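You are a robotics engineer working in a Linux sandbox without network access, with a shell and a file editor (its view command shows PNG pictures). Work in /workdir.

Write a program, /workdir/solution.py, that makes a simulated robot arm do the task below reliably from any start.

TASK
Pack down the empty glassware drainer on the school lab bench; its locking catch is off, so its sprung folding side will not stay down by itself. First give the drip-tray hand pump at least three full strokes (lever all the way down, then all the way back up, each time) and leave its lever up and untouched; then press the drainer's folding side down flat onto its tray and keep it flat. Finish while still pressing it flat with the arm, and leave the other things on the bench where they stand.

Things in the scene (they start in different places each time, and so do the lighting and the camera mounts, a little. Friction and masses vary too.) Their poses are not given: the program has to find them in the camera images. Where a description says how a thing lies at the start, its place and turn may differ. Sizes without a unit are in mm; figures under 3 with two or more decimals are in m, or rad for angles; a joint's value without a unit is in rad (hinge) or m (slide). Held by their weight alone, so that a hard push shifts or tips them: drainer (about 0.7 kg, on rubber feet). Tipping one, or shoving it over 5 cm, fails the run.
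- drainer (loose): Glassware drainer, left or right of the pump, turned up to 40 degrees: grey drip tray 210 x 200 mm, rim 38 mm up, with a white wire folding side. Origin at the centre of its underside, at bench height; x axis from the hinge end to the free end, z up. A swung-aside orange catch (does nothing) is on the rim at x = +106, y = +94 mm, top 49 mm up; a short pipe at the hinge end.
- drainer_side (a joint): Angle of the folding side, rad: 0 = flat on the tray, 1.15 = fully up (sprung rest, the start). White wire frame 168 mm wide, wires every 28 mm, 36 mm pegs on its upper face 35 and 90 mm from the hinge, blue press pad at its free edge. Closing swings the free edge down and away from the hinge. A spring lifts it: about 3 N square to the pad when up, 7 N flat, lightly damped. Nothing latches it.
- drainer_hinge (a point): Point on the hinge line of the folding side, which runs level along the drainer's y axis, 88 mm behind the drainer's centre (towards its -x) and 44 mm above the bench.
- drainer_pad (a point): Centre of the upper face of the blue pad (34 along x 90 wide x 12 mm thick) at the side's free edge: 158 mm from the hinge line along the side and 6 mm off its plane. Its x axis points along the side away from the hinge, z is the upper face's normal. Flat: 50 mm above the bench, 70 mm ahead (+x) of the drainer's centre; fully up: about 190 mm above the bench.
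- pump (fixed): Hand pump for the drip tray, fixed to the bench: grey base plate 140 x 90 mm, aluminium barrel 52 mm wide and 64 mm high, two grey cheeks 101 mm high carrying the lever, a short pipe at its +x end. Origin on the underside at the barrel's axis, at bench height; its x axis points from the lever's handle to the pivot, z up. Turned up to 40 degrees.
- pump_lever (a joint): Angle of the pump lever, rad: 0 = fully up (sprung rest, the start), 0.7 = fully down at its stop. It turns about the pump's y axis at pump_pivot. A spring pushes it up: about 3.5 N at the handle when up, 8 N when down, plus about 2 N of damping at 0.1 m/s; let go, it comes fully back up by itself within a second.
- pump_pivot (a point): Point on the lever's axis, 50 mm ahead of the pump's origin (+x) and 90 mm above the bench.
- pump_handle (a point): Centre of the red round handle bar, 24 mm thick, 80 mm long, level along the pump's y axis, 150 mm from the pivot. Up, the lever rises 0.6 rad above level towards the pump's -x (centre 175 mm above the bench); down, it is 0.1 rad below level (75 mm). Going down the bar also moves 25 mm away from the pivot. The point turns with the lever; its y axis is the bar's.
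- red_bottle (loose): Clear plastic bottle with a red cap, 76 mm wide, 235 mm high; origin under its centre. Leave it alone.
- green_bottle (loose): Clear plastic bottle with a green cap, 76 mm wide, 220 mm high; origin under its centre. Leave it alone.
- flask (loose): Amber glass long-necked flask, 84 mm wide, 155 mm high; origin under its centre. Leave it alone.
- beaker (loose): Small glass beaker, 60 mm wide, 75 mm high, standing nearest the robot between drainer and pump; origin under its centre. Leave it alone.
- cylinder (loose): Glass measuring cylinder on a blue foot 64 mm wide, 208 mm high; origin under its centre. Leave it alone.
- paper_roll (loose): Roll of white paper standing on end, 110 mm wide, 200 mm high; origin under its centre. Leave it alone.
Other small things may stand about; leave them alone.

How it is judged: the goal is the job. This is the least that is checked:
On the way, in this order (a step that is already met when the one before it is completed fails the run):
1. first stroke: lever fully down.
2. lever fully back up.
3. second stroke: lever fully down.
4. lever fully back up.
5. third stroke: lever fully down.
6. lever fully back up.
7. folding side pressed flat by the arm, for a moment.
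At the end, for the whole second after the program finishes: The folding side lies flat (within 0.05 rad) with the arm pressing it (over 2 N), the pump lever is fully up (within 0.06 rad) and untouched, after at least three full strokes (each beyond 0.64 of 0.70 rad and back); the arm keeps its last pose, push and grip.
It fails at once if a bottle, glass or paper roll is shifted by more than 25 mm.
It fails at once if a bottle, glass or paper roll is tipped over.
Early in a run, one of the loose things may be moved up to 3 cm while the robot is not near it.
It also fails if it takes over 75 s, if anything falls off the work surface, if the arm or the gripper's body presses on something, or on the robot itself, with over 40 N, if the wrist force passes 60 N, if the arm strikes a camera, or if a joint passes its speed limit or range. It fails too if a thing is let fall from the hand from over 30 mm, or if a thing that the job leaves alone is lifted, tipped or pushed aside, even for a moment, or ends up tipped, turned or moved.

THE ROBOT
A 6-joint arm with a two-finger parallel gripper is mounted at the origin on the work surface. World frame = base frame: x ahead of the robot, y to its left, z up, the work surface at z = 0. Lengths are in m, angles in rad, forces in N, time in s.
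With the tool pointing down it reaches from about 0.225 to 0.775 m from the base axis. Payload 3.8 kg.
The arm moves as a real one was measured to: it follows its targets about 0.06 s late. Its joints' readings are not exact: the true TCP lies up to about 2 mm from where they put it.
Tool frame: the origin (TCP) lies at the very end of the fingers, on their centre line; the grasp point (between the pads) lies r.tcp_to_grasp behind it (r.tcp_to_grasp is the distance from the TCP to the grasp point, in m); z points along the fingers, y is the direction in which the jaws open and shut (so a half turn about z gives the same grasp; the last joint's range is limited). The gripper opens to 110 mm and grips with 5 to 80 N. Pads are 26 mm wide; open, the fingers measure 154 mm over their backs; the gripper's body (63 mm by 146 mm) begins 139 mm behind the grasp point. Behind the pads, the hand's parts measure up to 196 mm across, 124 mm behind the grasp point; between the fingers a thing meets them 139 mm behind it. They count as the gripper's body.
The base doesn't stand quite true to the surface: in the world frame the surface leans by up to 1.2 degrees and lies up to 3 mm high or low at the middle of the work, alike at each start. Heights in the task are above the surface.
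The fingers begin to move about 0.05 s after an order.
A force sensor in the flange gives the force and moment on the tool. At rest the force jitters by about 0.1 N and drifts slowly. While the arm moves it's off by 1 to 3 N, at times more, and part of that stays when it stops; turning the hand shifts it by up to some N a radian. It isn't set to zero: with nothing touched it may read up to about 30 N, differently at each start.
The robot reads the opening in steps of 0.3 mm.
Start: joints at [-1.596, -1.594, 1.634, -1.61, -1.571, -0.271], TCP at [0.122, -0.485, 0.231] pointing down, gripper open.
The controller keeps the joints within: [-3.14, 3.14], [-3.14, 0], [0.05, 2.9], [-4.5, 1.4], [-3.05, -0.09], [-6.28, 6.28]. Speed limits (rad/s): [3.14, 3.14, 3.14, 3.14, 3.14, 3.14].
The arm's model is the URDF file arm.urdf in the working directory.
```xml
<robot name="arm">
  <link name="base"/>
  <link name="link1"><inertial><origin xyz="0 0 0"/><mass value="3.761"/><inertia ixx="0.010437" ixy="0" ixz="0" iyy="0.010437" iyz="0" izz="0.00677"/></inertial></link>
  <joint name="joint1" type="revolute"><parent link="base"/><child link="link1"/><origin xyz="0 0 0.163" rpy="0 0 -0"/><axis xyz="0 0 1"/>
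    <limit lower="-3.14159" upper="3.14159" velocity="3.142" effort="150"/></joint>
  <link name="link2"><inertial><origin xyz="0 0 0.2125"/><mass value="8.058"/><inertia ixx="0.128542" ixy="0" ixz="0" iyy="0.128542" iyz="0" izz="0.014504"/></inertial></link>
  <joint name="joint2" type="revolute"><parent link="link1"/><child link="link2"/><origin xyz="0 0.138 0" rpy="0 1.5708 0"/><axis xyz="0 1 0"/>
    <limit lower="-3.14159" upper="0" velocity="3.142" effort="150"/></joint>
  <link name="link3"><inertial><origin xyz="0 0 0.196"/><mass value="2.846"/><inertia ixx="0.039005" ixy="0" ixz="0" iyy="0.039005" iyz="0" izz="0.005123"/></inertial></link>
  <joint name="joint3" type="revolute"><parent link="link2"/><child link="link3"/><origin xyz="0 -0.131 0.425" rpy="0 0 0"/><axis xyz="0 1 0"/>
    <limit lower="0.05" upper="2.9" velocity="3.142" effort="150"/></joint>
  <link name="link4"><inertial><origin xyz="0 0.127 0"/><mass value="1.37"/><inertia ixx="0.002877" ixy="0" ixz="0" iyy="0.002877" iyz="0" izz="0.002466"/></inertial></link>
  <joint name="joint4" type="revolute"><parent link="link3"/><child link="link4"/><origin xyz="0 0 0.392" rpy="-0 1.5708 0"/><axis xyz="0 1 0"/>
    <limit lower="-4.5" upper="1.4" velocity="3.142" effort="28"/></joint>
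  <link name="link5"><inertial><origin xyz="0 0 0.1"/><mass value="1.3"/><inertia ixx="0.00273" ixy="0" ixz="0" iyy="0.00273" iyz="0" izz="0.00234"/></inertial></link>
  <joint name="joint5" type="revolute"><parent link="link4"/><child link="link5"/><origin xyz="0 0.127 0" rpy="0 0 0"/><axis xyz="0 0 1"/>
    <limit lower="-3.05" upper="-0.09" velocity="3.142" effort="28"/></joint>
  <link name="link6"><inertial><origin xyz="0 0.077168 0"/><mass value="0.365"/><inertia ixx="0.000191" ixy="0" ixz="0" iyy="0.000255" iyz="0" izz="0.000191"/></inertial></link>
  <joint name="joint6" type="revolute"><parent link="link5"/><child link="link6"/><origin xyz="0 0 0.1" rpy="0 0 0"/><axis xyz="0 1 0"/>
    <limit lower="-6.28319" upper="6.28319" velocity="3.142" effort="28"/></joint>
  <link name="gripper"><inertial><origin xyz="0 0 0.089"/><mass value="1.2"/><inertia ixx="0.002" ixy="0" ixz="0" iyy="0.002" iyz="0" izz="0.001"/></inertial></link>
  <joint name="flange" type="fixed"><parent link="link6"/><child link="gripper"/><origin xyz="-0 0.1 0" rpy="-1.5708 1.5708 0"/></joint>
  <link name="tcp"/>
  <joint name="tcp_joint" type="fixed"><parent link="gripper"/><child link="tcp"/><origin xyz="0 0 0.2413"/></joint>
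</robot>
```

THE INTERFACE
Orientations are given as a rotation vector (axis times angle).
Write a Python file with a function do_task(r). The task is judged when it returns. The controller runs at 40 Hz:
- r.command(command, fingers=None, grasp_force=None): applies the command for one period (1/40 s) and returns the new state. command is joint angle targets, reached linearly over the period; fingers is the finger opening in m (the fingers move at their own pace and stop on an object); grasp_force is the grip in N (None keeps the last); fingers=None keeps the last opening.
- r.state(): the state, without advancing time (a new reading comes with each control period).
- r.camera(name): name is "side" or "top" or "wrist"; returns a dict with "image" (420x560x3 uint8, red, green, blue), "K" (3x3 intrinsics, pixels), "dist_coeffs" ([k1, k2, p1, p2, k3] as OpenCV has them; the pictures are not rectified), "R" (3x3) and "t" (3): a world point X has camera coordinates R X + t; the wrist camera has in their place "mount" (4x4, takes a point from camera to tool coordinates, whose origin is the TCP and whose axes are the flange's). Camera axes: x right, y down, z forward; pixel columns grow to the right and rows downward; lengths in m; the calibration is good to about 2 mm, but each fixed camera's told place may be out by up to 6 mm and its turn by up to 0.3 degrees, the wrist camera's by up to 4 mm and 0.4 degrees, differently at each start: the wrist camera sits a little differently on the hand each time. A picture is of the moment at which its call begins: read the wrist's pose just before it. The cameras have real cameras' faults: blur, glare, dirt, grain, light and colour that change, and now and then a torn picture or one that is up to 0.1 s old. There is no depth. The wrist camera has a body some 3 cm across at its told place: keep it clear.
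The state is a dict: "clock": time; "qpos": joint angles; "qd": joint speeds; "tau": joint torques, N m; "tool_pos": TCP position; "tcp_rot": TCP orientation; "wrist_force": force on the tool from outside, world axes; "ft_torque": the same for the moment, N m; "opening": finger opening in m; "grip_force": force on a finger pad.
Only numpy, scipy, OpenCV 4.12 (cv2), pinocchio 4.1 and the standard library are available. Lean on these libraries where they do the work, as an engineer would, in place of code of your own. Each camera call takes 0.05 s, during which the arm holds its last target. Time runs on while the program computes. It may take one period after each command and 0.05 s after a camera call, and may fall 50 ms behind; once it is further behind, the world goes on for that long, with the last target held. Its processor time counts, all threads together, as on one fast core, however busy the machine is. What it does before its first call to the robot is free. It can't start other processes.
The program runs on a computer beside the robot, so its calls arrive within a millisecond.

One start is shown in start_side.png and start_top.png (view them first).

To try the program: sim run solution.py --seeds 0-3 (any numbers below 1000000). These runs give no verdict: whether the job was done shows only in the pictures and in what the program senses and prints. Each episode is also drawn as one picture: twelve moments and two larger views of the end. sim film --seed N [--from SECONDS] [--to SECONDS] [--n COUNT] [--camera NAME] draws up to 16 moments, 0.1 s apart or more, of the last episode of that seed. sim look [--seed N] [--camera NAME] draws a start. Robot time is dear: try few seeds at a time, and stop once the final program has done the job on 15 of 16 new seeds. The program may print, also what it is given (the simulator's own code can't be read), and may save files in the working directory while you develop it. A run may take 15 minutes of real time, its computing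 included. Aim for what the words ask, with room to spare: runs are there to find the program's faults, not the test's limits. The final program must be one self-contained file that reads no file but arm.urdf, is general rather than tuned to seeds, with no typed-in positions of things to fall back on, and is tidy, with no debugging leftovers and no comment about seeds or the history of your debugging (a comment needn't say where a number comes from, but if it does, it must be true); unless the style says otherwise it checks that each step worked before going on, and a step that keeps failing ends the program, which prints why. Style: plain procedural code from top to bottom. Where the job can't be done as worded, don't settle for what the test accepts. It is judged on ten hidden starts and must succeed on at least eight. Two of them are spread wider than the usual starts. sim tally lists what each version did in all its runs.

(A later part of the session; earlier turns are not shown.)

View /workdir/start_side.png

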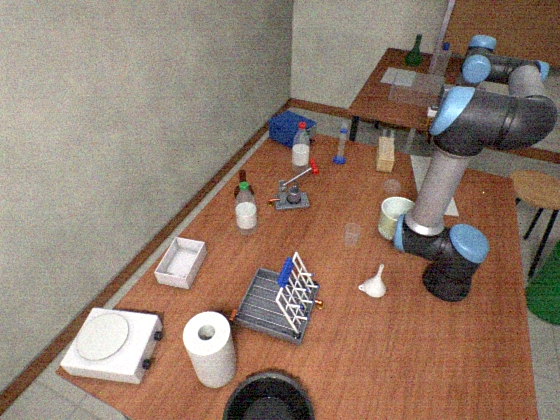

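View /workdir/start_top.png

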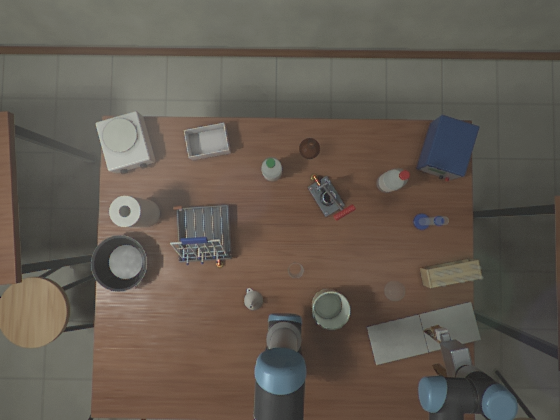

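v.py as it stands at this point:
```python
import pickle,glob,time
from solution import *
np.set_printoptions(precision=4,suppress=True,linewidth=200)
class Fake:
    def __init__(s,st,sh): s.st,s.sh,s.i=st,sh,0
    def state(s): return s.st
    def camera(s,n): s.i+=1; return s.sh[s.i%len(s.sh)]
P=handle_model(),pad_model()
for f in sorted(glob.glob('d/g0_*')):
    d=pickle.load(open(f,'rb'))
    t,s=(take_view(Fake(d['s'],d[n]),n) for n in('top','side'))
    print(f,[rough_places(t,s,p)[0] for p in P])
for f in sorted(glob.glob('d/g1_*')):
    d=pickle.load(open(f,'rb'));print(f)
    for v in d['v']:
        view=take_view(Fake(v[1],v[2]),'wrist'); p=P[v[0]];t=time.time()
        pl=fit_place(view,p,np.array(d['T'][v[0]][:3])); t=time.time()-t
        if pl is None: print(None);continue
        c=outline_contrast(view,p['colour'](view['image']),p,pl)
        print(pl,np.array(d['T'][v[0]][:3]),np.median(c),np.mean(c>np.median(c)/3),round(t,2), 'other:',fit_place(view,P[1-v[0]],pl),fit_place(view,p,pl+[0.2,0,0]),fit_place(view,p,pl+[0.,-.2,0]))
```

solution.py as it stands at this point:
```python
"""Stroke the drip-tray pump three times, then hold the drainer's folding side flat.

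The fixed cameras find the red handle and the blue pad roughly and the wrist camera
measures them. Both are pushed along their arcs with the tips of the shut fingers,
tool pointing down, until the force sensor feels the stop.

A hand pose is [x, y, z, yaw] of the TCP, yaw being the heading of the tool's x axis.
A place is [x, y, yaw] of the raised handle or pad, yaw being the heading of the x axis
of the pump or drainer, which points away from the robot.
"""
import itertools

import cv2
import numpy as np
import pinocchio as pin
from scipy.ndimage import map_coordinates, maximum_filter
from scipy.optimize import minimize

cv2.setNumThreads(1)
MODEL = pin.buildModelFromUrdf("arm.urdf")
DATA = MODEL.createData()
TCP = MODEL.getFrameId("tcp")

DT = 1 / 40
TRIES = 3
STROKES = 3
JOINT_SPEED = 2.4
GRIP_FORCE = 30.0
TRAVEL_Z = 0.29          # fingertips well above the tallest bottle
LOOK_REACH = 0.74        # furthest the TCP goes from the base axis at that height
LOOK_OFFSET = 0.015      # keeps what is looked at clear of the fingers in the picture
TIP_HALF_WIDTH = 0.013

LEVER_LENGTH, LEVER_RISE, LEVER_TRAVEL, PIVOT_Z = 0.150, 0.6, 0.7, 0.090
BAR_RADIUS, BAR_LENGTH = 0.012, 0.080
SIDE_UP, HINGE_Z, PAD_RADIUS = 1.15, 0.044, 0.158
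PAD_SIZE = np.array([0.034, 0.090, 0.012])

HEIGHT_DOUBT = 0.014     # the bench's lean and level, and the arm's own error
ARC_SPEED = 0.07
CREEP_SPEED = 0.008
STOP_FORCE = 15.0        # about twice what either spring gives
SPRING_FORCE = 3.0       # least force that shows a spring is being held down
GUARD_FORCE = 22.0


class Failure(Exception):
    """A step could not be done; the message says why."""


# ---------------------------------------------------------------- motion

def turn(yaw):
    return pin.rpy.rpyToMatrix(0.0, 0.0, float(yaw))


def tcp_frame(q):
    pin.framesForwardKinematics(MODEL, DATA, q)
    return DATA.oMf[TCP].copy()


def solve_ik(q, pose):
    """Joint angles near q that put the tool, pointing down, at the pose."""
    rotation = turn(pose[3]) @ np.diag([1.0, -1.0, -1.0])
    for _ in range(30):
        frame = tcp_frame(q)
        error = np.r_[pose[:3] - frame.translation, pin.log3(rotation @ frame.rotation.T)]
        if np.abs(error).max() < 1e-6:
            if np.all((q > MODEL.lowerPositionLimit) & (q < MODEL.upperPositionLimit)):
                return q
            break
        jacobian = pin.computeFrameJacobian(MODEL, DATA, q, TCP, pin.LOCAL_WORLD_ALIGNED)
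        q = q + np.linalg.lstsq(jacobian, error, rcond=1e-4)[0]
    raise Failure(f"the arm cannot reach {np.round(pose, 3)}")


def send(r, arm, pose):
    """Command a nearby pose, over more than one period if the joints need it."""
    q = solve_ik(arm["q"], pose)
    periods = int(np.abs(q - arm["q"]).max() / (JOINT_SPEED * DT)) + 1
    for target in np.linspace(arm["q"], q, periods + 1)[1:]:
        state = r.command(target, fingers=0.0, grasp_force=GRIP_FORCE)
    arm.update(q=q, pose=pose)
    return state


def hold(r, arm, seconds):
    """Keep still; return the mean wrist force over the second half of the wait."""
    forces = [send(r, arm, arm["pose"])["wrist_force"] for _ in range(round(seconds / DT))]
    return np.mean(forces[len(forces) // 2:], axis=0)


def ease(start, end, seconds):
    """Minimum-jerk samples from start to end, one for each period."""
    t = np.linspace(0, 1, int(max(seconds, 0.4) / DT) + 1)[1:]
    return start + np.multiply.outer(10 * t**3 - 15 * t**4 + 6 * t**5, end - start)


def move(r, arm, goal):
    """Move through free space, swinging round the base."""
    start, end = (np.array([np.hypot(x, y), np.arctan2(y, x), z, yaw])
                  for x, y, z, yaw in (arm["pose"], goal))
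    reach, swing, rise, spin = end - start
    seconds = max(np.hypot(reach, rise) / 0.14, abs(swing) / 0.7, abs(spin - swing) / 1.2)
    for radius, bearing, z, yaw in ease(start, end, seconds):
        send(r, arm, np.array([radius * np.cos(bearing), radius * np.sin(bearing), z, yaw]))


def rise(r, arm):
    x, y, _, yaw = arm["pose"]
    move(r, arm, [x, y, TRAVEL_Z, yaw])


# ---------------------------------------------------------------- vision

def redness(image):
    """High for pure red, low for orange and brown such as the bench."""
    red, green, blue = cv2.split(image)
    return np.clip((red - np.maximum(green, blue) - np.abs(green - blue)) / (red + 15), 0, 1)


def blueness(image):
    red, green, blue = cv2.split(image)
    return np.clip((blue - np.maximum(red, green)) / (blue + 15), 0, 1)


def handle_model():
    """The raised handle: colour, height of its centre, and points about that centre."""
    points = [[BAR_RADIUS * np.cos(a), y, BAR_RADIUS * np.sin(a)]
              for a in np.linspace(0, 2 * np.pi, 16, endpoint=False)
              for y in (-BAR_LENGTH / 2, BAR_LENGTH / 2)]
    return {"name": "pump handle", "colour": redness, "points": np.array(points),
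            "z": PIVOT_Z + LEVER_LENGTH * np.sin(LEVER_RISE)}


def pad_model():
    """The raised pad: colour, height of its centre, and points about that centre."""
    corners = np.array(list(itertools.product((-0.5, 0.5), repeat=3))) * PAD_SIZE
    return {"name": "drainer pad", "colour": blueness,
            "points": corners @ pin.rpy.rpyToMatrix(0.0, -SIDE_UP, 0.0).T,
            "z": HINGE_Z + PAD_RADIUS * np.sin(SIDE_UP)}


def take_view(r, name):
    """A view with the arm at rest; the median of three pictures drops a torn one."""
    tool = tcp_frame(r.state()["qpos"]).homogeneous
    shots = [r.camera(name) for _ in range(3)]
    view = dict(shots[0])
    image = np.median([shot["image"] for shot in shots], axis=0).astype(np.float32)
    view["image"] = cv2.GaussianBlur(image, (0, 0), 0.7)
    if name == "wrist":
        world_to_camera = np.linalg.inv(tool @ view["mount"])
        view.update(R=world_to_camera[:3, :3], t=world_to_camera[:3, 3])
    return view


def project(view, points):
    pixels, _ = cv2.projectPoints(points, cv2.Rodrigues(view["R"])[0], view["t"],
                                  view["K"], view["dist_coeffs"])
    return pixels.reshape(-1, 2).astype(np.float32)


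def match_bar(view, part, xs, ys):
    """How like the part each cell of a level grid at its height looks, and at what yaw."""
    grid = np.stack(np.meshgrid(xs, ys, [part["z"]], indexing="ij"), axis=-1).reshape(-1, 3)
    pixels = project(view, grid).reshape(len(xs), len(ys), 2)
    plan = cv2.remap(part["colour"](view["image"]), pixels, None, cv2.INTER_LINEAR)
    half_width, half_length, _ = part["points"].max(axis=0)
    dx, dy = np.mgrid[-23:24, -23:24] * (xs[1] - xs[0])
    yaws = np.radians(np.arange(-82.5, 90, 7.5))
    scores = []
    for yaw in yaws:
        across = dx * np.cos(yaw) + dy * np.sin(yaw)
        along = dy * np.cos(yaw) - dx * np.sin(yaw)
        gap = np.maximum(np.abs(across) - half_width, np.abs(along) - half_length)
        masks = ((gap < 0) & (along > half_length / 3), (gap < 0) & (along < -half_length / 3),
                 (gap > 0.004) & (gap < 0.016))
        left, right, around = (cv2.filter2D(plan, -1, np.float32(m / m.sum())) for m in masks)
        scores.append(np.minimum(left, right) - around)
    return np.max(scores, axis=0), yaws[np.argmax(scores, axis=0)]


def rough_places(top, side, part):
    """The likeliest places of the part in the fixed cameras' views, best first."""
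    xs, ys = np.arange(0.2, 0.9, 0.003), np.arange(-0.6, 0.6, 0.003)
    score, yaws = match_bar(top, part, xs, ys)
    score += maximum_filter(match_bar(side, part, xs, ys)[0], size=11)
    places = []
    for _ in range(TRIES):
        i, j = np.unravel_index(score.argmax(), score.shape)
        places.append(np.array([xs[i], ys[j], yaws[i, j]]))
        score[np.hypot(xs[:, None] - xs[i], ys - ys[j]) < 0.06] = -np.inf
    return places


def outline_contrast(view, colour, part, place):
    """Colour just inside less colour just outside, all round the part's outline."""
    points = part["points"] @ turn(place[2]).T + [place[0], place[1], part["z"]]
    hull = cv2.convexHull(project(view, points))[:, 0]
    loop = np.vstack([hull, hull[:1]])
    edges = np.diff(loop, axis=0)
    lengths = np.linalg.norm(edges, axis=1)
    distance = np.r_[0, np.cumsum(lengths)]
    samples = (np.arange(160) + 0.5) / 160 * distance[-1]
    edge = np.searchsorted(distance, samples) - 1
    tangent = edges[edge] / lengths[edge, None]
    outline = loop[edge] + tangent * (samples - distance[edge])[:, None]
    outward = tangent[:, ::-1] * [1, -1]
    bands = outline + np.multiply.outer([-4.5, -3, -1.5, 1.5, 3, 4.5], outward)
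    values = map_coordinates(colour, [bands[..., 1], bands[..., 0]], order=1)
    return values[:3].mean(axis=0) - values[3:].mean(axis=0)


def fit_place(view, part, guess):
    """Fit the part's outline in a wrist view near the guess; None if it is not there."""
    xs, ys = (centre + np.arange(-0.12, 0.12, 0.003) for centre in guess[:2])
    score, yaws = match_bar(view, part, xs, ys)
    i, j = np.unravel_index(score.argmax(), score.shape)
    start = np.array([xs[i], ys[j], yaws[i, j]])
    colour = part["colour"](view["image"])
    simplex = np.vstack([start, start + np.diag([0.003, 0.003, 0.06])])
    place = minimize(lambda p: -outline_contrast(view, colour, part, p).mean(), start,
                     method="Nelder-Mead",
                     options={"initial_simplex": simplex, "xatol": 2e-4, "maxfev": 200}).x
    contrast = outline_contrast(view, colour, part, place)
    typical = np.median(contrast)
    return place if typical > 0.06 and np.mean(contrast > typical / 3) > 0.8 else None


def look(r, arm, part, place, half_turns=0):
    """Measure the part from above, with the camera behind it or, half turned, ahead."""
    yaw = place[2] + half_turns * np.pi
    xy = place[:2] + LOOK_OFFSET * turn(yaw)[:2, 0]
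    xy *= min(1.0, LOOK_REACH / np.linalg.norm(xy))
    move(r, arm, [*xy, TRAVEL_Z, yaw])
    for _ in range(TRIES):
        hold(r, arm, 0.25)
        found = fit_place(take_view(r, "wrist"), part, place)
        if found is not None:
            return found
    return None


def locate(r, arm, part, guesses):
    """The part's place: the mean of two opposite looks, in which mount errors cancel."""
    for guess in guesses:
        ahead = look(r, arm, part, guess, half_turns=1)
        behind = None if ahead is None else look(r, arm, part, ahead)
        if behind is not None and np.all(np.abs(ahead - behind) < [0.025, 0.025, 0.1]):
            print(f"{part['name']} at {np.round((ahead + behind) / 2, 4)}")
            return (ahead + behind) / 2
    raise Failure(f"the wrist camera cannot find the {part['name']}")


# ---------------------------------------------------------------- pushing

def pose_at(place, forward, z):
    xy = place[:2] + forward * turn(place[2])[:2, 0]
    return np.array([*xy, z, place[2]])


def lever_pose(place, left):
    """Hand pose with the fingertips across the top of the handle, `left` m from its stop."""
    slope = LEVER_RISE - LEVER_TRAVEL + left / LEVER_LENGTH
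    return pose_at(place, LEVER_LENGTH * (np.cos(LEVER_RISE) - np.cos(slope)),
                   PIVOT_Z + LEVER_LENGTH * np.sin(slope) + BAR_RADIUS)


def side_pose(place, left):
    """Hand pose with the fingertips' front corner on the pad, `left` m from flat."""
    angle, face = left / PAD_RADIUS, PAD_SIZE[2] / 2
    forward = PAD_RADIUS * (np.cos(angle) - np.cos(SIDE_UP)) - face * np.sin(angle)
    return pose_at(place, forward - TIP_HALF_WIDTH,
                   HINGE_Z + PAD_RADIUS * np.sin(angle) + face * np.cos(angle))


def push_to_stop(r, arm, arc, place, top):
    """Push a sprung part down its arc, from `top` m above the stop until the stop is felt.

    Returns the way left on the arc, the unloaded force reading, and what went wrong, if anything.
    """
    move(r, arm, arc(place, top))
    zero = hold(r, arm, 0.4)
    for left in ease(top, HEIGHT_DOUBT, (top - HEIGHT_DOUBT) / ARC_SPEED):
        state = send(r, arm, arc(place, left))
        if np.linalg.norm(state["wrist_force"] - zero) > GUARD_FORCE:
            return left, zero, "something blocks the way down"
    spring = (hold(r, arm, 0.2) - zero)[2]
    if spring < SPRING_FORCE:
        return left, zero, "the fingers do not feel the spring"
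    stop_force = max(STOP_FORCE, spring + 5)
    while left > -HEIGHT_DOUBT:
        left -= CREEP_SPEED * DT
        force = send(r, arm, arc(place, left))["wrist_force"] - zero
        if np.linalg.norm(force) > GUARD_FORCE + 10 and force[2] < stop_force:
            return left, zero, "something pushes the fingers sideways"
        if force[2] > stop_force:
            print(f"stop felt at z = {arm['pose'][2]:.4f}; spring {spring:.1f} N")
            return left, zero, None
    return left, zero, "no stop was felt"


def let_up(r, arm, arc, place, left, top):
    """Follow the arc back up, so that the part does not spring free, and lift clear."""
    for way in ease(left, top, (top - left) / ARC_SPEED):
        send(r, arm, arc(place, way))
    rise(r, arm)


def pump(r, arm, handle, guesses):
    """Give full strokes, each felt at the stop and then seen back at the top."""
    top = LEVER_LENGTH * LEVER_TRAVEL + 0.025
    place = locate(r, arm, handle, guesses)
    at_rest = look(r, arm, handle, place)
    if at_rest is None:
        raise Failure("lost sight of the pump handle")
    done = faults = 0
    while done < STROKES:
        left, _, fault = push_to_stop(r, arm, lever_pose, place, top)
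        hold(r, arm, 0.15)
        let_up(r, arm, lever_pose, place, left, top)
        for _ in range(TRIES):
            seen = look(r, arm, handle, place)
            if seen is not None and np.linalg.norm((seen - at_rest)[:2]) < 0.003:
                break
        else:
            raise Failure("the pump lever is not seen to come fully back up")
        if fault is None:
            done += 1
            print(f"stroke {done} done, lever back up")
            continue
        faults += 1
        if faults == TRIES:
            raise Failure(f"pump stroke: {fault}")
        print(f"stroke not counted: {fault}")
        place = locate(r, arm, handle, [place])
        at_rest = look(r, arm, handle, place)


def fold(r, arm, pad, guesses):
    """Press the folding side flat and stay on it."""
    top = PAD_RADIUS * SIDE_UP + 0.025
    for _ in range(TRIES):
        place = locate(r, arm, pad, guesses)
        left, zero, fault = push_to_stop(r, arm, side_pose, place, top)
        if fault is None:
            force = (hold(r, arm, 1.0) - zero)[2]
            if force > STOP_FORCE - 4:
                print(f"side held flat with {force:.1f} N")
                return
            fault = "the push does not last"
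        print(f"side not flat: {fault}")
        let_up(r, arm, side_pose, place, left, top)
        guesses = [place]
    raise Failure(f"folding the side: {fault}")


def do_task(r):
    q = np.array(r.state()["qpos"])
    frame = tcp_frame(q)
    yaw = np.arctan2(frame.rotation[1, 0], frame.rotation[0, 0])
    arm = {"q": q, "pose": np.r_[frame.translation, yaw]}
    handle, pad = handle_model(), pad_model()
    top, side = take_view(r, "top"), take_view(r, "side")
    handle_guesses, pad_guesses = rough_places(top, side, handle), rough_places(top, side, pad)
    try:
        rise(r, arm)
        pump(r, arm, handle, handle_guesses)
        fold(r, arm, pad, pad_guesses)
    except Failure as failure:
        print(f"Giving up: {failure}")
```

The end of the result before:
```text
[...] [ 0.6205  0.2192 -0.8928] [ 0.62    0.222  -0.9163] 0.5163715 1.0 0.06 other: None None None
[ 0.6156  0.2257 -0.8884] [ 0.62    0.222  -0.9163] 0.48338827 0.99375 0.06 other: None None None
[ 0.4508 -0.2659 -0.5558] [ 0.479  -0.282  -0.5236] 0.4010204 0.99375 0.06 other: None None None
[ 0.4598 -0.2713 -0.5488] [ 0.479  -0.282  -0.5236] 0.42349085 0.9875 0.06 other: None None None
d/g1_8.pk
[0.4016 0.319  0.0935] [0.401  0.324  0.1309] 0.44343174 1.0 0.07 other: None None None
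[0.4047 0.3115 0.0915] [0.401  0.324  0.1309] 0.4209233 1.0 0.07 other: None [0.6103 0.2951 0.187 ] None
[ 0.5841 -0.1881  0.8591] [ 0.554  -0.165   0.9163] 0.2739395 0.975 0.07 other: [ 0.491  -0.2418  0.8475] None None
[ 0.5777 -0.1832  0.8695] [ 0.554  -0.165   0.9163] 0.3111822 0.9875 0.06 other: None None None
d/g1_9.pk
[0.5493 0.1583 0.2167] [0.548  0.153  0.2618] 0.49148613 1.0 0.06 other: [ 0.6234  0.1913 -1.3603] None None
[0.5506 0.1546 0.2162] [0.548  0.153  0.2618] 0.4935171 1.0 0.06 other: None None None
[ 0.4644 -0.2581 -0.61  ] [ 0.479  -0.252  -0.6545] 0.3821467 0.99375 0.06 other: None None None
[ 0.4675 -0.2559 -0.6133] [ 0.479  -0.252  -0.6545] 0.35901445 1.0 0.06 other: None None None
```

```bash
cd /workdir; cat >> v.py <<'E'
print('false')
for f in sorted(glob.glob('d/g1_*')):
    d=pickle.load(open(f,'rb'))
    for v in d['v']:
        view=take_view(Fake(v[1],v[2]),'wrist')
        for k,p in enumerate(P):
          for o in ([0,0,0],[.2,0,0],[0,.2,0],[0,-.2,0],[-.2,0,0]):
            pl=fit_place(view,p,np.array(d['T'][v[0]][:3])+o)
            if pl is None or np.linalg.norm(pl[:2]-d['T'][k][:2])<.05: continue
            c=outline_contrast(view,p['colour'](view['image']),p,pl);print(f,k,pl,np.median(c),np.mean(c>np.median(c)/3))
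E
python3 v.py | sed -n '/false/,$p'
cat > wrap.txt <<'E'

_do=do_task
def do_task(r):
    import pickle,os
    log=[];views=[]
    class W:
        def state(s): return r.state()
        def camera(s,n): return r.camera(n)
        def command(s,q,**k):
            st=r.command(q,**k); log.append(np.r_[st['clock'],tcp_frame(q).translation,st['tool_pos'],st['wrist_force'],st['opening']]); return st
    global fit_place
    fp=fit_place
    def fit_place(view,part,g):
        p=fp(view,part,g)
        if p is None: print('  nofit'); cv2.imwrite('d/nofit_%d.png'%len(os.listdir('d')),view['image'][...,::-1])
        else:
            c=outline_contrast(view,part['colour'](view['image']),part,p); print('  fit',p.round(4),np.median(c).round(2),np.mean(c>np.median(c)/3).round(2),int(view['image'].mean()))
        return p
    _do(W())
    n=len(os.listdir('d')); np.save('d/log_%d.npy'%n,log); print('log',n)
    cv2.imwrite('d/end_%d.png'%n,np.hstack([r.camera(c)['image'][...,::-1] for c in('wrist','side')]))
E
cat solution.py wrap.txt > t.py; sim run t.py --seeds 2
```

```text
false
d/g1_7.pk 0 [ 0.4762 -0.3866  1.0049] 0.12558356 0.85625
d/g1_9.pk 1 [ 0.6234  0.1913 -1.3598] 0.07723597 0.90625
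d/g1_9.pk 1 [ 0.631   0.1586 -1.3502] 0.07513043 0.86875
seed 2: ran (49.03 s, 1.6 s of it while the program computed)
  peaks (forces smoothed over 0.04 s; joint_speed as a share of its limit): {'wrist_N': 19.65, 'joint_speed': 0.72}
  printed:
      fit [ 0.5493 -0.0833 -0.3595] 0.39 1.0 105
      fit [ 0.5521 -0.0843 -0.3638] 0.45 0.99 99
    pump handle at [ 0.5507 -0.0838 -0.3617]
      fit [ 0.5521 -0.0842 -0.3615] 0.45 0.99 100
    stop felt at z = 0.0797; spring 8.0 N
      fit [ 0.5521 -0.0842 -0.3616] 0.45 0.99 100
    stroke 1 done, lever back up
    stop felt at z = 0.0797; spring 7.6 N
      fit [ 0.5521 -0.0842 -0.3616] 0.45 0.99 98
    stroke 2 done, lever back up
    stop felt at z = 0.0795; spring 7.7 N
      fit [ 0.5521 -0.0842 -0.3616] 0.44 0.99 100
    stroke 3 done, lever back up
      fit [ 0.4834  0.3033 -0.3117] 0.26 0.99 108
      fit [ 0.4875  0.3019 -0.3114] 0.33 0.98 109
    drainer pad at [ 0.4855  0.3026 -0.3116]
    stop felt at z = 0.0466; spring 5.9 N
    side held flat with 17.3 N
    log 11
seed 2 drawn, picture: /workdir/pics/film_12_2.png
1 run
```

View /workdir/pics/film_12_2.png

```bash
cd /workdir; cat > l.py <<'E'
import numpy as np,sys
np.set_printoptions(precision=4,suppress=True,linewidth=200)
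L=np.load(f'd/log_{sys.argv[1]}.npy')
for i,l in enumerate(L):
    if l[3]<.23 and (l[0]<17 or l[0]>L[-1,0]-9) and (i%4==0 or abs(l[9]-L[i-1,9])>.8): print('%.2f zc %.4f z %.4f'%(l[0],l[3],l[6]),(l[7:10]-L[0,7:10]).round(1),l[10].round(4))
E
python3 l.py 11
```

View /workdir/d/end_11.png

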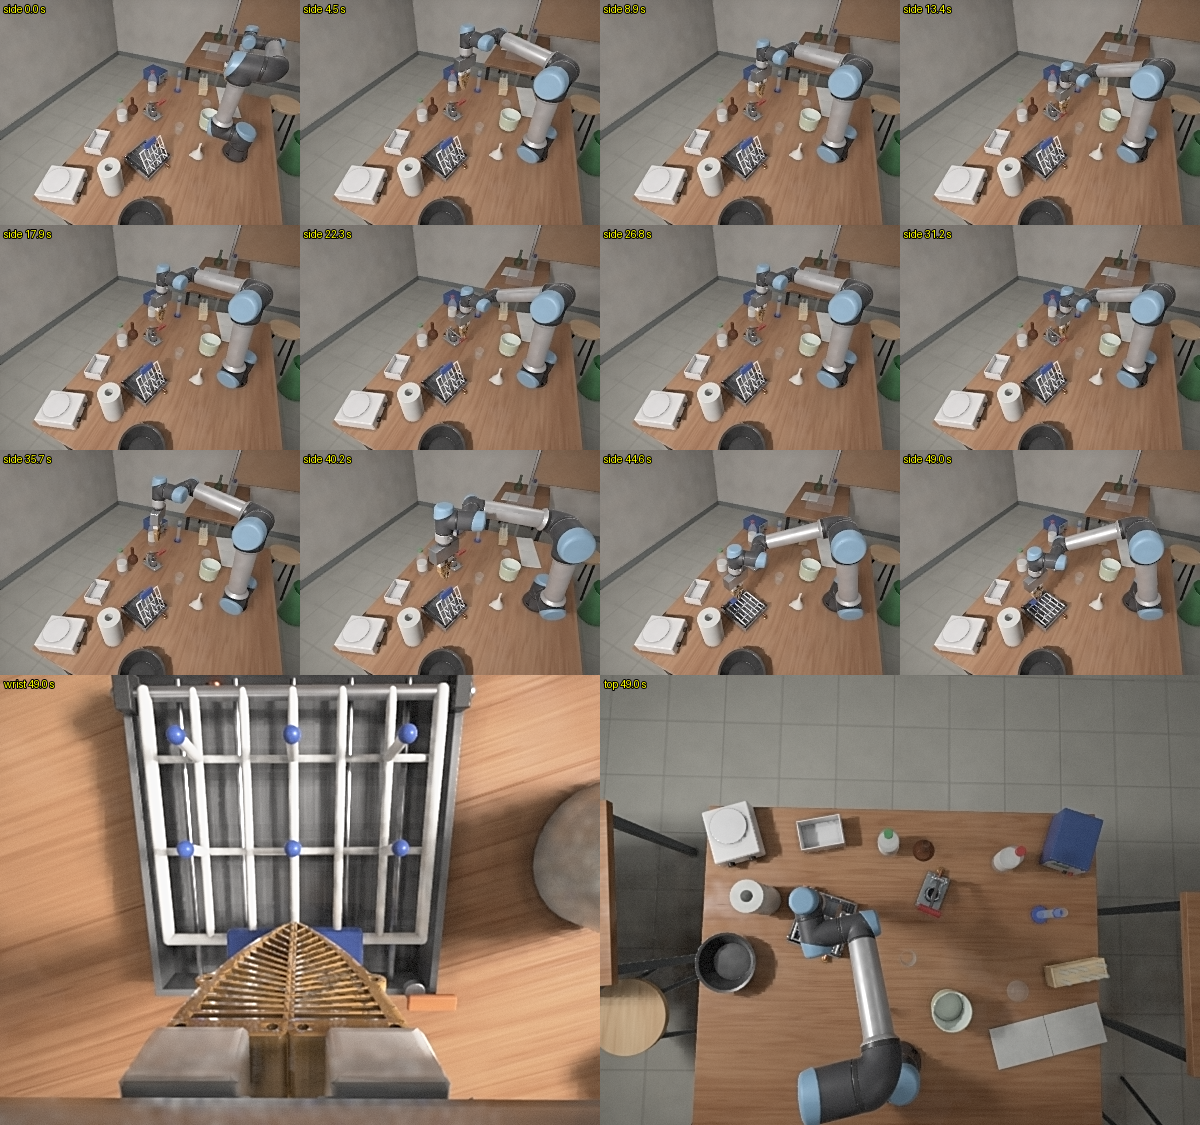

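```text
8.55 zc 0.2202 z 0.2327 [-2.8 -0.  -1.7] 0.0006
8.57 zc 0.2157 z 0.2266 [-2.9 -0.8 -2.6] 0.0006
8.68 zc 0.2065 z 0.2097 [-3.2  0.4 -2.2] 0.0006
8.75 zc 0.2061 z 0.2059 [-3.2 -0.4 -1.6] 0.0006
8.78 zc 0.2061 z 0.2057 [-3.2 -0.6 -0.7] 0.0006
8.88 zc 0.2061 z 0.2060 [-2.9 -0.5 -0.3] 0.0006
8.97 zc 0.2061 z 0.2060 [-2.9 -0.6 -0.1] 0.0006
9.07 zc 0.2061 z 0.2061 [-3.3 -0.3  0. ] 0.0006
9.18 zc 0.2060 z 0.2061 [-3.  -0.3 -0.3] 0.0006
9.28 zc 0.2055 z 0.2059 [-2.5 -0.5 -0.2] 0.0006
9.38 zc 0.2038 z 0.2048 [-3.1 -0.3  0.3] 0.0006
9.47 zc 0.2003 z 0.2024 [-2.7 -0.5  0.2] 0.0006
9.57 zc 0.1948 z 0.1980 [-3.  -0.9  0.1] 0.0006
9.62 zc 0.1913 z 0.1950 [-3.4 -0.6  0.9] 0.0006
9.68 zc 0.1872 z 0.1915 [-3.1  0.1  0.5] 0.0006
9.78 zc 0.1777 z 0.1831 [-2.6 -1.   1.6] 0.0006
9.80 zc 0.1751 z 0.1808 [-1.7 -1.5  5. ] 0.0006
9.85 zc 0.1695 z 0.1760 [-2.9 -0.5  6.4] 0.0006
9.88 zc 0.1666 z 0.1733 [-4.1 -0.1  6.6] 0.0006
9.90 zc 0.1637 z 0.1706 [-4.7 -0.1  7.8] 0.0006
9.93 zc 0.1607 z 0.1677 [-6.3  0.   8.8] 0.0006
9.97 zc 0.1546 z 0.1618 [-6.6  0.2 10.1] 0.0006
10.07 zc 0.1423 z 0.1495 [-9.8  1.7 10.5] 0.0006
10.18 zc 0.1306 z 0.1373 [-10.    2.4  10.3] 0.0006
10.28 zc 0.1203 z 0.1262 [-9.  2.  9.] 0.0006
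10.38 zc 0.1121 z 0.1167 [-9.7  1.8  9.1] 0.0006
10.47 zc 0.1062 z 0.1095 [-9.1  1.7  7.7] 0.0006
10.57 zc 0.1027 z 0.1047 [-8.2  1.8  7.7] 0.0006
10.68 zc 0.1012 z 0.1021 [-7.4  2.2  7.7] 0.0006
10.78 zc 0.1010 z 0.1013 [-7.7  2.   7.7] 0.0006
10.88 zc 0.1010 z 0.1013 [-7.9  1.6  7.6] 0.0006
10.97 zc 0.1010 z 0.1013 [-7.4  1.5  7.8] 0.0006
11.07 zc 0.1002 z 0.1010 [-7.6  1.8  8. ] 0.0006
11.18 zc 0.0994 z 0.1002 [-8.   1.9  8. ] 0.0006
11.28 zc 0.0986 z 0.0994 [-8.4  2.2  8.6] 0.0006
11.38 zc 0.0978 z 0.0986 [-8.2  1.4  8. ] 0.0006
11.47 zc 0.0970 z 0.0978 [-8.6  1.2  8.3] 0.0006
11.57 zc 0.0962 z 0.0969 [-8.3  1.6  7.8] 0.0006
11.68 zc 0.0954 z 0.0962 [-8.7  1.4  7.9] 0.0006
11.78 zc 0.0946 z 0.0954 [-7.9  1.9  8.2] 0.0006
11.88 zc 0.0938 z 0.0946 [-7.9  1.8  8.3] 0.0006
11.97 zc 0.0930 z 0.0938 [-7.7  1.8  8.4] 0.0006
12.07 zc 0.0922 z 0.0929 [-7.9  1.5  7.8] 0.0006
12.18 zc 0.0914 z 0.0922 [-8.   2.1  7.8] 0.0006
12.28 zc 0.0906 z 0.0914 [-8.1  1.5  8.1] 0.0006
12.38 zc 0.0898 z 0.0906 [-7.9  1.9  8. ] 0.0006
12.47 zc 0.0890 z 0.0898 [-8.4  1.7  8. ] 0.0006
12.57 zc 0.0882 z 0.0890 [-7.9  1.7  7.8] 0.0006
12.68 zc 0.0874 z 0.0882 [-8.2  1.5  8.2] 0.0006
12.78 zc 0.0866 z 0.0874 [-8.2  2.1  8.1] 0.0006
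12.88 zc 0.0858 z 0.0866 [-8.7  1.8  8.3] 0.0006
12.97 zc 0.0850 z 0.0858 [-8.4  1.7  8.2] 0.0006
13.07 zc 0.0842 z 0.0850 [-8.2  1.6  8.4] 0.0006
13.18 zc 0.0834 z 0.0842 [-8.6  1.7  8.3] 0.0006
13.28 zc 0.0827 z 0.0834 [-8.4  2.2  8.5] 0.0006
13.38 zc 0.0819 z 0.0826 [-8.1  1.7  8.1] 0.0006
13.45 zc 0.0813 z 0.0820 [-9.3  1.7  9.3] 0.0006
13.47 zc 0.0811 z 0.0819 [-9.   2.   9.9] 0.0006
13.50 zc 0.0809 z 0.0817 [-9.4  2.1 10.9] 0.0006
13.57 zc 0.0803 z 0.0812 [-10.5   2.5  12.9] 0.0006
13.60 zc 0.0801 z 0.0810 [-10.9   2.5  13.9] 0.0006
13.65 zc 0.0797 z 0.0807 [-11.    3.1  15.4] 0.0006
13.68 zc 0.0797 z 0.0806 [-11.1   3.1  16.1] 0.0006
13.78 zc 0.0797 z 0.0804 [-11.3   3.5  16.6] 0.0006
13.88 zc 0.0798 z 0.0805 [-11.5   3.3  16.2] 0.0006
13.97 zc 0.0805 z 0.0807 [-10.9   3.   14.3] 0.0006
14.00 zc 0.0809 z 0.0809 [-10.7   2.6  13.3] 0.0006
14.03 zc 0.0814 z 0.0812 [-10.3   2.7  12.1] 0.0006
14.05 zc 0.0820 z 0.0815 [-9.2  2.6 10.8] 0.0006
14.07 zc 0.0827 z 0.0819 [-8.7  2.1  8.9] 0.0006
14.10 zc 0.0836 z 0.0824 [-7.3  1.6  7. ] 0.0006
14.18 zc 0.0868 z 0.0847 [-6.4  1.4  6.6] 0.0006
14.28 zc 0.0929 z 0.0897 [-5.8  0.6  5.4] 0.0006
14.32 zc 0.0968 z 0.0931 [-4.2  0.9  5.2] 0.0006
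14.38 zc 0.1011 z 0.0969 [-3.2 -0.6  5.1] 0.0006
14.47 zc 0.1111 z 0.1060 [-2.  -1.1  4.3] 0.0006
14.57 zc 0.1225 z 0.1168 [-1.6 -0.6  3.6] 0.0006
14.68 zc 0.1349 z 0.1287 [-1.8 -0.6  2.5] 0.0006
14.78 zc 0.1476 z 0.1412 [-2.7 -0.3  2.5] 0.0006
14.88 zc 0.1599 z 0.1537 [-2.4 -0.7  1.4] 0.0006
14.97 zc 0.1713 z 0.1656 [-3.5 -0.9  1.5] 0.0006
15.07 zc 0.1813 z 0.1763 [-2.9 -0.5  1.1] 0.0006
15.18 zc 0.1896 z 0.1855 [-4.1  0.2 -0.3] 0.0006
15.28 zc 0.1961 z 0.1928 [-3.8 -0.3 -0.5] 0.0006
15.38 zc 0.2008 z 0.1986 [-3.4  0.3  0.2] 0.0006
15.47 zc 0.2038 z 0.2024 [-3.9 -0.3  0.8] 0.0006
15.57 zc 0.2054 z 0.2047 [-3.9  0.1  0. ] 0.0006
15.68 zc 0.2060 z 0.2058 [-3.2  0.1 -0.2] 0.0006
15.78 zc 0.2061 z 0.2061 [-3.5 -0.2 -0.7] 0.0006
15.88 zc 0.2121 z 0.2076 [-3.8  0.1 -2. ] 0.0006
40.83 zc 0.2262 z 0.2390 [-2.8 -0.5  0. ] 0.0006
40.92 zc 0.2077 z 0.2167 [-2.9  0.5 -1.7] 0.0006
41.02 zc 0.1991 z 0.2024 [-4.   0.1 -2. ] 0.0006
41.12 zc 0.1981 z 0.1981 [-3.5 -0.4 -0.4] 0.0006
41.23 zc 0.1981 z 0.1981 [-3.3 -0.6  0.3] 0.0006
41.33 zc 0.1981 z 0.1981 [-3.4 -0.6 -0. ] 0.0006
41.42 zc 0.1981 z 0.1981 [-3.2 -0.7 -0.1] 0.0006
41.52 zc 0.1981 z 0.1981 [-3.1 -0.6  0.1] 0.0006
41.62 zc 0.1981 z 0.1981 [-3.2 -0.6  0.2] 0.0006
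41.73 zc 0.1979 z 0.1980 [-3.6 -0.6  0.3] 0.0006
41.83 zc 0.1975 z 0.1978 [-3.9 -0.5 -0.3] 0.0006
41.92 zc 0.1968 z 0.1973 [-3.9  0.3 -0.2] 0.0006
42.02 zc 0.1956 z 0.1964 [-3.9 -0.1 -0. ] 0.0006
42.12 zc 0.1939 z 0.1950 [-3.9 -0.2  0.2] 0.0006
42.23 zc 0.1915 z 0.1929 [-3.6 -0.4  0. ] 0.0006
42.33 zc 0.1881 z 0.1901 [-6.5 -0.   2.3] 0.0006
42.42 zc 0.1838 z 0.1864 [-6.5  0.7  2. ] 0.0006
42.45 zc 0.1825 z 0.1853 [-6.6  0.7  2.9] 0.0006
42.48 zc 0.1812 z 0.1841 [-7.4  0.5  1.8] 0.0006
42.52 zc 0.1783 z 0.1815 [-6.7  0.7  2.7] 0.0006
42.62 zc 0.1717 z 0.1755 [-7.   0.3  2.2] 0.0006
42.73 zc 0.1638 z 0.1683 [-7.4  1.4  2.4] 0.0006
42.83 zc 0.1550 z 0.1600 [-6.6  1.6  3.6] 0.0006
42.92 zc 0.1452 z 0.1508 [-6.6  1.5  3.7] 0.0006
43.02 zc 0.1349 z 0.1408 [-6.1  1.4  4.5] 0.0006
43.12 zc 0.1243 z 0.1303 [-6.6  1.9  5.5] 0.0006
43.23 zc 0.1139 z 0.1198 [-5.9  2.2  4.8] 0.0006
43.33 zc 0.1038 z 0.1095 [-6.5  2.8  5.3] 0.0006
43.42 zc 0.0946 z 0.0998 [-5.4  3.3  4.7] 0.0006
43.45 zc 0.0924 z 0.0975 [-6.5  3.3  5.5] 0.0006
43.52 zc 0.0863 z 0.0911 [-6.   2.4  5.9] 0.0006
43.62 zc 0.0793 z 0.0834 [-6.   1.9  5.9] 0.0006
43.73 zc 0.0737 z 0.0771 [-5.6  2.4  6.4] 0.0006
43.83 zc 0.0695 z 0.0721 [-5.3  2.4  6.1] 0.0006
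43.92 zc 0.0666 z 0.0685 [-5.4  2.   5.6] 0.0006
44.02 zc 0.0649 z 0.0662 [-5.1  1.3  6.1] 0.0006
44.12 zc 0.0641 z 0.0650 [-5.1  1.5  6. ] 0.0006
44.23 zc 0.0640 z 0.0645 [-5.4  1.5  6. ] 0.0006
44.33 zc 0.0640 z 0.0645 [-5.4  1.9  5.7] 0.0006
44.42 zc 0.0640 z 0.0645 [-5.5  1.9  5.8] 0.0006
44.52 zc 0.0634 z 0.0643 [-5.5  1.3  6.2] 0.0006
44.62 zc 0.0626 z 0.0636 [-5.8  2.   6.1] 0.0006
44.73 zc 0.0618 z 0.0628 [-5.6  2.   6.2] 0.0006
44.83 zc 0.0610 z 0.0620 [-5.5  1.9  6.6] 0.0006
44.92 zc 0.0602 z 0.0612 [-5.8  1.5  6.7] 0.0006
45.02 zc 0.0594 z 0.0604 [-5.6  1.8  6.3] 0.0006
45.12 zc 0.0586 z 0.0596 [-5.5  2.1  6.7] 0.0006
45.23 zc 0.0578 z 0.0588 [-5.9  1.7  6.6] 0.0006
45.33 zc 0.0570 z 0.0580 [-5.8  2.1  6.6] 0.0006
45.42 zc 0.0562 z 0.0572 [-5.3  1.7  6.7] 0.0006
45.52 zc 0.0554 z 0.0564 [-5.3  1.5  6.7] 0.0006
45.62 zc 0.0546 z 0.0556 [-5.4  1.4  7. ] 0.0006
45.73 zc 0.0538 z 0.0548 [-5.3  1.3  6.4] 0.0006
45.83 zc 0.0530 z 0.0541 [-5.6  1.7  6.9] 0.0006
45.92 zc 0.0522 z 0.0533 [-5.6  1.7  6.6] 0.0006
46.02 zc 0.0514 z 0.0525 [-5.6  1.7  7.1] 0.0006
46.12 zc 0.0506 z 0.0517 [-5.6  1.6  6.9] 0.0006
46.23 zc 0.0498 z 0.0509 [-5.2  2.1  6.9] 0.0006
46.33 zc 0.0490 z 0.0501 [-5.3  1.6  6.8] 0.0006
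46.42 zc 0.0482 z 0.0493 [-5.3  1.9  7.3] 0.0006
46.45 zc 0.0480 z 0.0491 [-5.7  1.9  8.8] 0.0006
46.48 zc 0.0478 z 0.0489 [-6.   1.6 10.1] 0.0006
46.50 zc 0.0476 z 0.0488 [-6.1  1.7 11. ] 0.0006
46.52 zc 0.0474 z 0.0487 [-6.7  1.7 11.6] 0.0006
46.55 zc 0.0472 z 0.0485 [-7.3  1.4 13. ] 0.0006
46.60 zc 0.0468 z 0.0483 [-8.2  1.1 14.8] 0.0006
46.62 zc 0.0466 z 0.0482 [-9.   1.1 15.8] 0.0006
46.65 zc 0.0466 z 0.0481 [-9.1  1.  17. ] 0.0006
46.73 zc 0.0466 z 0.0480 [-9.7  1.  17.6] 0.0006
46.83 zc 0.0466 z 0.0480 [-9.7  0.8 17.4] 0.0006
46.92 zc 0.0466 z 0.0480 [-9.6  0.7 17.5] 0.0006
47.02 zc 0.0466 z 0.0480 [-9.7  1.1 17.1] 0.0006
47.12 zc 0.0466 z 0.0480 [-9.8  0.9 17.4] 0.0006
47.23 zc 0.0466 z 0.0480 [-9.7  0.7 17.3] 0.0006
47.33 zc 0.0466 z 0.0480 [-9.3  0.6 17.4] 0.0006
47.42 zc 0.0466 z 0.0480 [-9.5  0.8 17.5] 0.0006
47.52 zc 0.0466 z 0.0480 [-9.7  0.8 17.3] 0.0006
47.62 zc 0.0466 z 0.0480 [-9.4  1.  17.3] 0.0006
```

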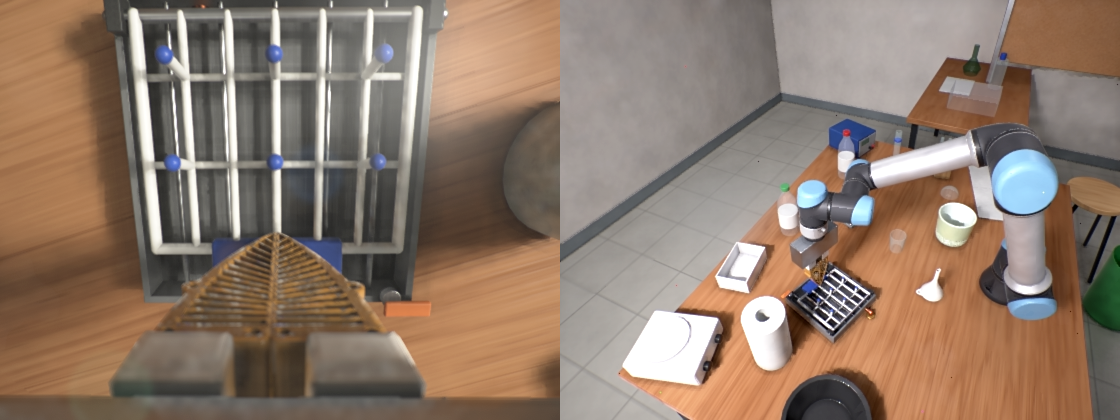

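```bash
cd /workdir; python3 - <<'E'
s=open('solution.py').read()
def rep(a,b):
    global s
    assert s.count(a)==1,a
    s=s.replace(a,b)
rep("typical > 0.06","typical > 0.1")
rep("CREEP_SPEED = 0.008","CREEP_SPEED = 0.010")
rep("HEIGHT_DOUBT = 0.014 ","HEIGHT_DOUBT = 0.016 ")
rep('''    xy = place[:2] + LOOK_OFFSET * turn(yaw)[:2, 0]
    xy *= min(1.0, LOOK_REACH / np.linalg.norm(xy))
    move(r, arm, [*xy, TRAVEL_Z, yaw])
    for _ in range(TRIES):
        hold''','''    for aside in (0.0, 0.03, -0.03):  # a step aside gets past glare or dirt
        xy = place[:2] + turn(yaw)[:2, :2] @ [LOOK_OFFSET, aside]
        xy *= min(1.0, LOOK_REACH / np.linalg.norm(xy))
        move(r, arm, [*xy, TRAVEL_Z, yaw])
        hold''')
rep('''    """The part's place: the mean of two opposite looks, in which mount errors cancel."""
''','''    """The part's place, and the place as seen from behind only.

    The first is the mean of two opposite looks, in which the camera mount's errors cancel.
    """
''')
rep("            return (ahead + behind) / 2\n","            return (ahead + behind) / 2, behind\n")
rep('''    place = locate(r, arm, handle, guesses)
    at_rest = look(r, arm, handle, place)
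    if at_rest is None:
        raise Failure("lost sight of the pump handle")
''','''    place, at_rest = locate(r, arm, handle, guesses)
''')
rep('''        place = locate(r, arm, handle, [place])
        at_rest = look(r, arm, handle, place)
''','''        place, at_rest = locate(r, arm, handle, [place])
''')
rep("place = locate(r, arm, pad, guesses)","place, _ = locate(r, arm, pad, guesses)")
rep('''        if np.linalg.norm(force) > GUARD_FORCE + 10 and force[2] < stop_force:
''','''        if np.linalg.norm(force[:2]) > GUARD_FORCE:
''')
open('solution.py','w').write(s)
E
cat solution.py wrap.txt > t.py; sim run t.py --seeds 1,5,7 | grep -v drawn
```

```text
seed 1: ran (48.91 s, 1.08 s of it while the program computed)
  peaks (forces smoothed over 0.04 s; joint_speed as a share of its limit): {'wrist_N': 19.6, 'joint_speed': 0.72}
  printed:
      fit [0.4014 0.3191 0.0983] 0.4 1.0 10
      fit [0.405  0.3113 0.0909] 0.39 1.0 11
    pump handle at [0.4032 0.3152 0.0946]
    stop felt at z = 0.0823; spring 7.4 N
      fit [0.4052 0.3114 0.0948] 0.36 1.0 11
    stroke 1 done, lever back up
    stop felt at z = 0.0823; spring 7.7 N
      fit [0.4051 0.3114 0.0948] 0.36 1.0 11
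    stroke 2 done, lever back up
    stop felt at z = 0.0826; spring 7.5 N
      fit [0.4052 0.3114 0.0948] 0.36 1.0 11
    stroke 3 done, lever back up
      fit [ 0.5777 -0.1835  0.8635] 0.3 1.0 10
      fit [ 0.5844 -0.1884  0.8583] 0.31 0.99 11
    drainer pad at [ 0.581  -0.1859  0.8609]
    stop felt at z = 0.0437; spring 7.0 N
    side held flat with 17.0 N
    log 16
seed 5: ran (49.1 s, 1.38 s of it while the program computed)
  peaks (forces smoothed over 0.04 s; joint_speed as a share of its limit): {'wrist_N': 19.18, 'joint_speed': 0.72}
  printed:
      fit [ 0.6204  0.2193 -0.8905] 0.53 1.0 11
      fit [ 0.6151  0.2259 -0.8905] 0.51 1.0 8
    pump handle at [ 0.6177  0.2226 -0.8905]
    stop felt at z = 0.0808; spring 7.8 N
      fit [ 0.615   0.2261 -0.8905] 0.51 1.0 8
    stroke 1 done, lever back up
    stop felt at z = 0.0808; spring 7.7 N
      fit [ 0.615   0.2262 -0.8904] 0.5 0.99 8
    stroke 2 done, lever back up
    stop felt at z = 0.0808; spring 7.9 N
      fit [ 0.615   0.2262 -0.8903] 0.51 1.0 9
    stroke 3 done, lever back up
      fit [ 0.4597 -0.2713 -0.5498] 0.39 0.92 9
      fit [ 0.4508 -0.2657 -0.5523] 0.4 0.99 10
    drainer pad at [ 0.4552 -0.2685 -0.551 ]
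    stop felt at z = 0.0427; spring 6.1 N
    side held flat with 16.9 N
    log 15
seed 7: ran (47.56 s, 1.13 s of it while the program computed)
  peaks (forces smoothed over 0.04 s; joint_speed as a share of its limit): {'wrist_N': 19.49, 'joint_speed': 0.73}
  printed:
      fit [0.5493 0.1584 0.2134] 0.48 1.0 62
      fit [0.5505 0.1547 0.2136] 0.51 1.0 66
    pump handle at [0.5499 0.1565 0.2135]
    stop felt at z = 0.0811; spring 7.8 N
      fit [0.5505 0.1546 0.2173] 0.51 1.0 68
    stroke 1 done, lever back up
    stop felt at z = 0.0811; spring 8.0 N
      fit [0.5505 0.1546 0.2173] 0.51 1.0 67
    stroke 2 done, lever back up
    stop felt at z = 0.0811; spring 7.7 N
      fit [0.5506 0.1546 0.2173] 0.51 1.0 66
    stroke 3 done, lever back up
      fit [ 0.4673 -0.2556 -0.6114] 0.38 1.0 73
      fit [ 0.4644 -0.258  -0.6111] 0.38 0.99 65
    drainer pad at [ 0.4659 -0.2568 -0.6112]
    stop felt at z = 0.0425; spring 6.4 N
    side held flat with 17.7 N
    log 13
3 run
```

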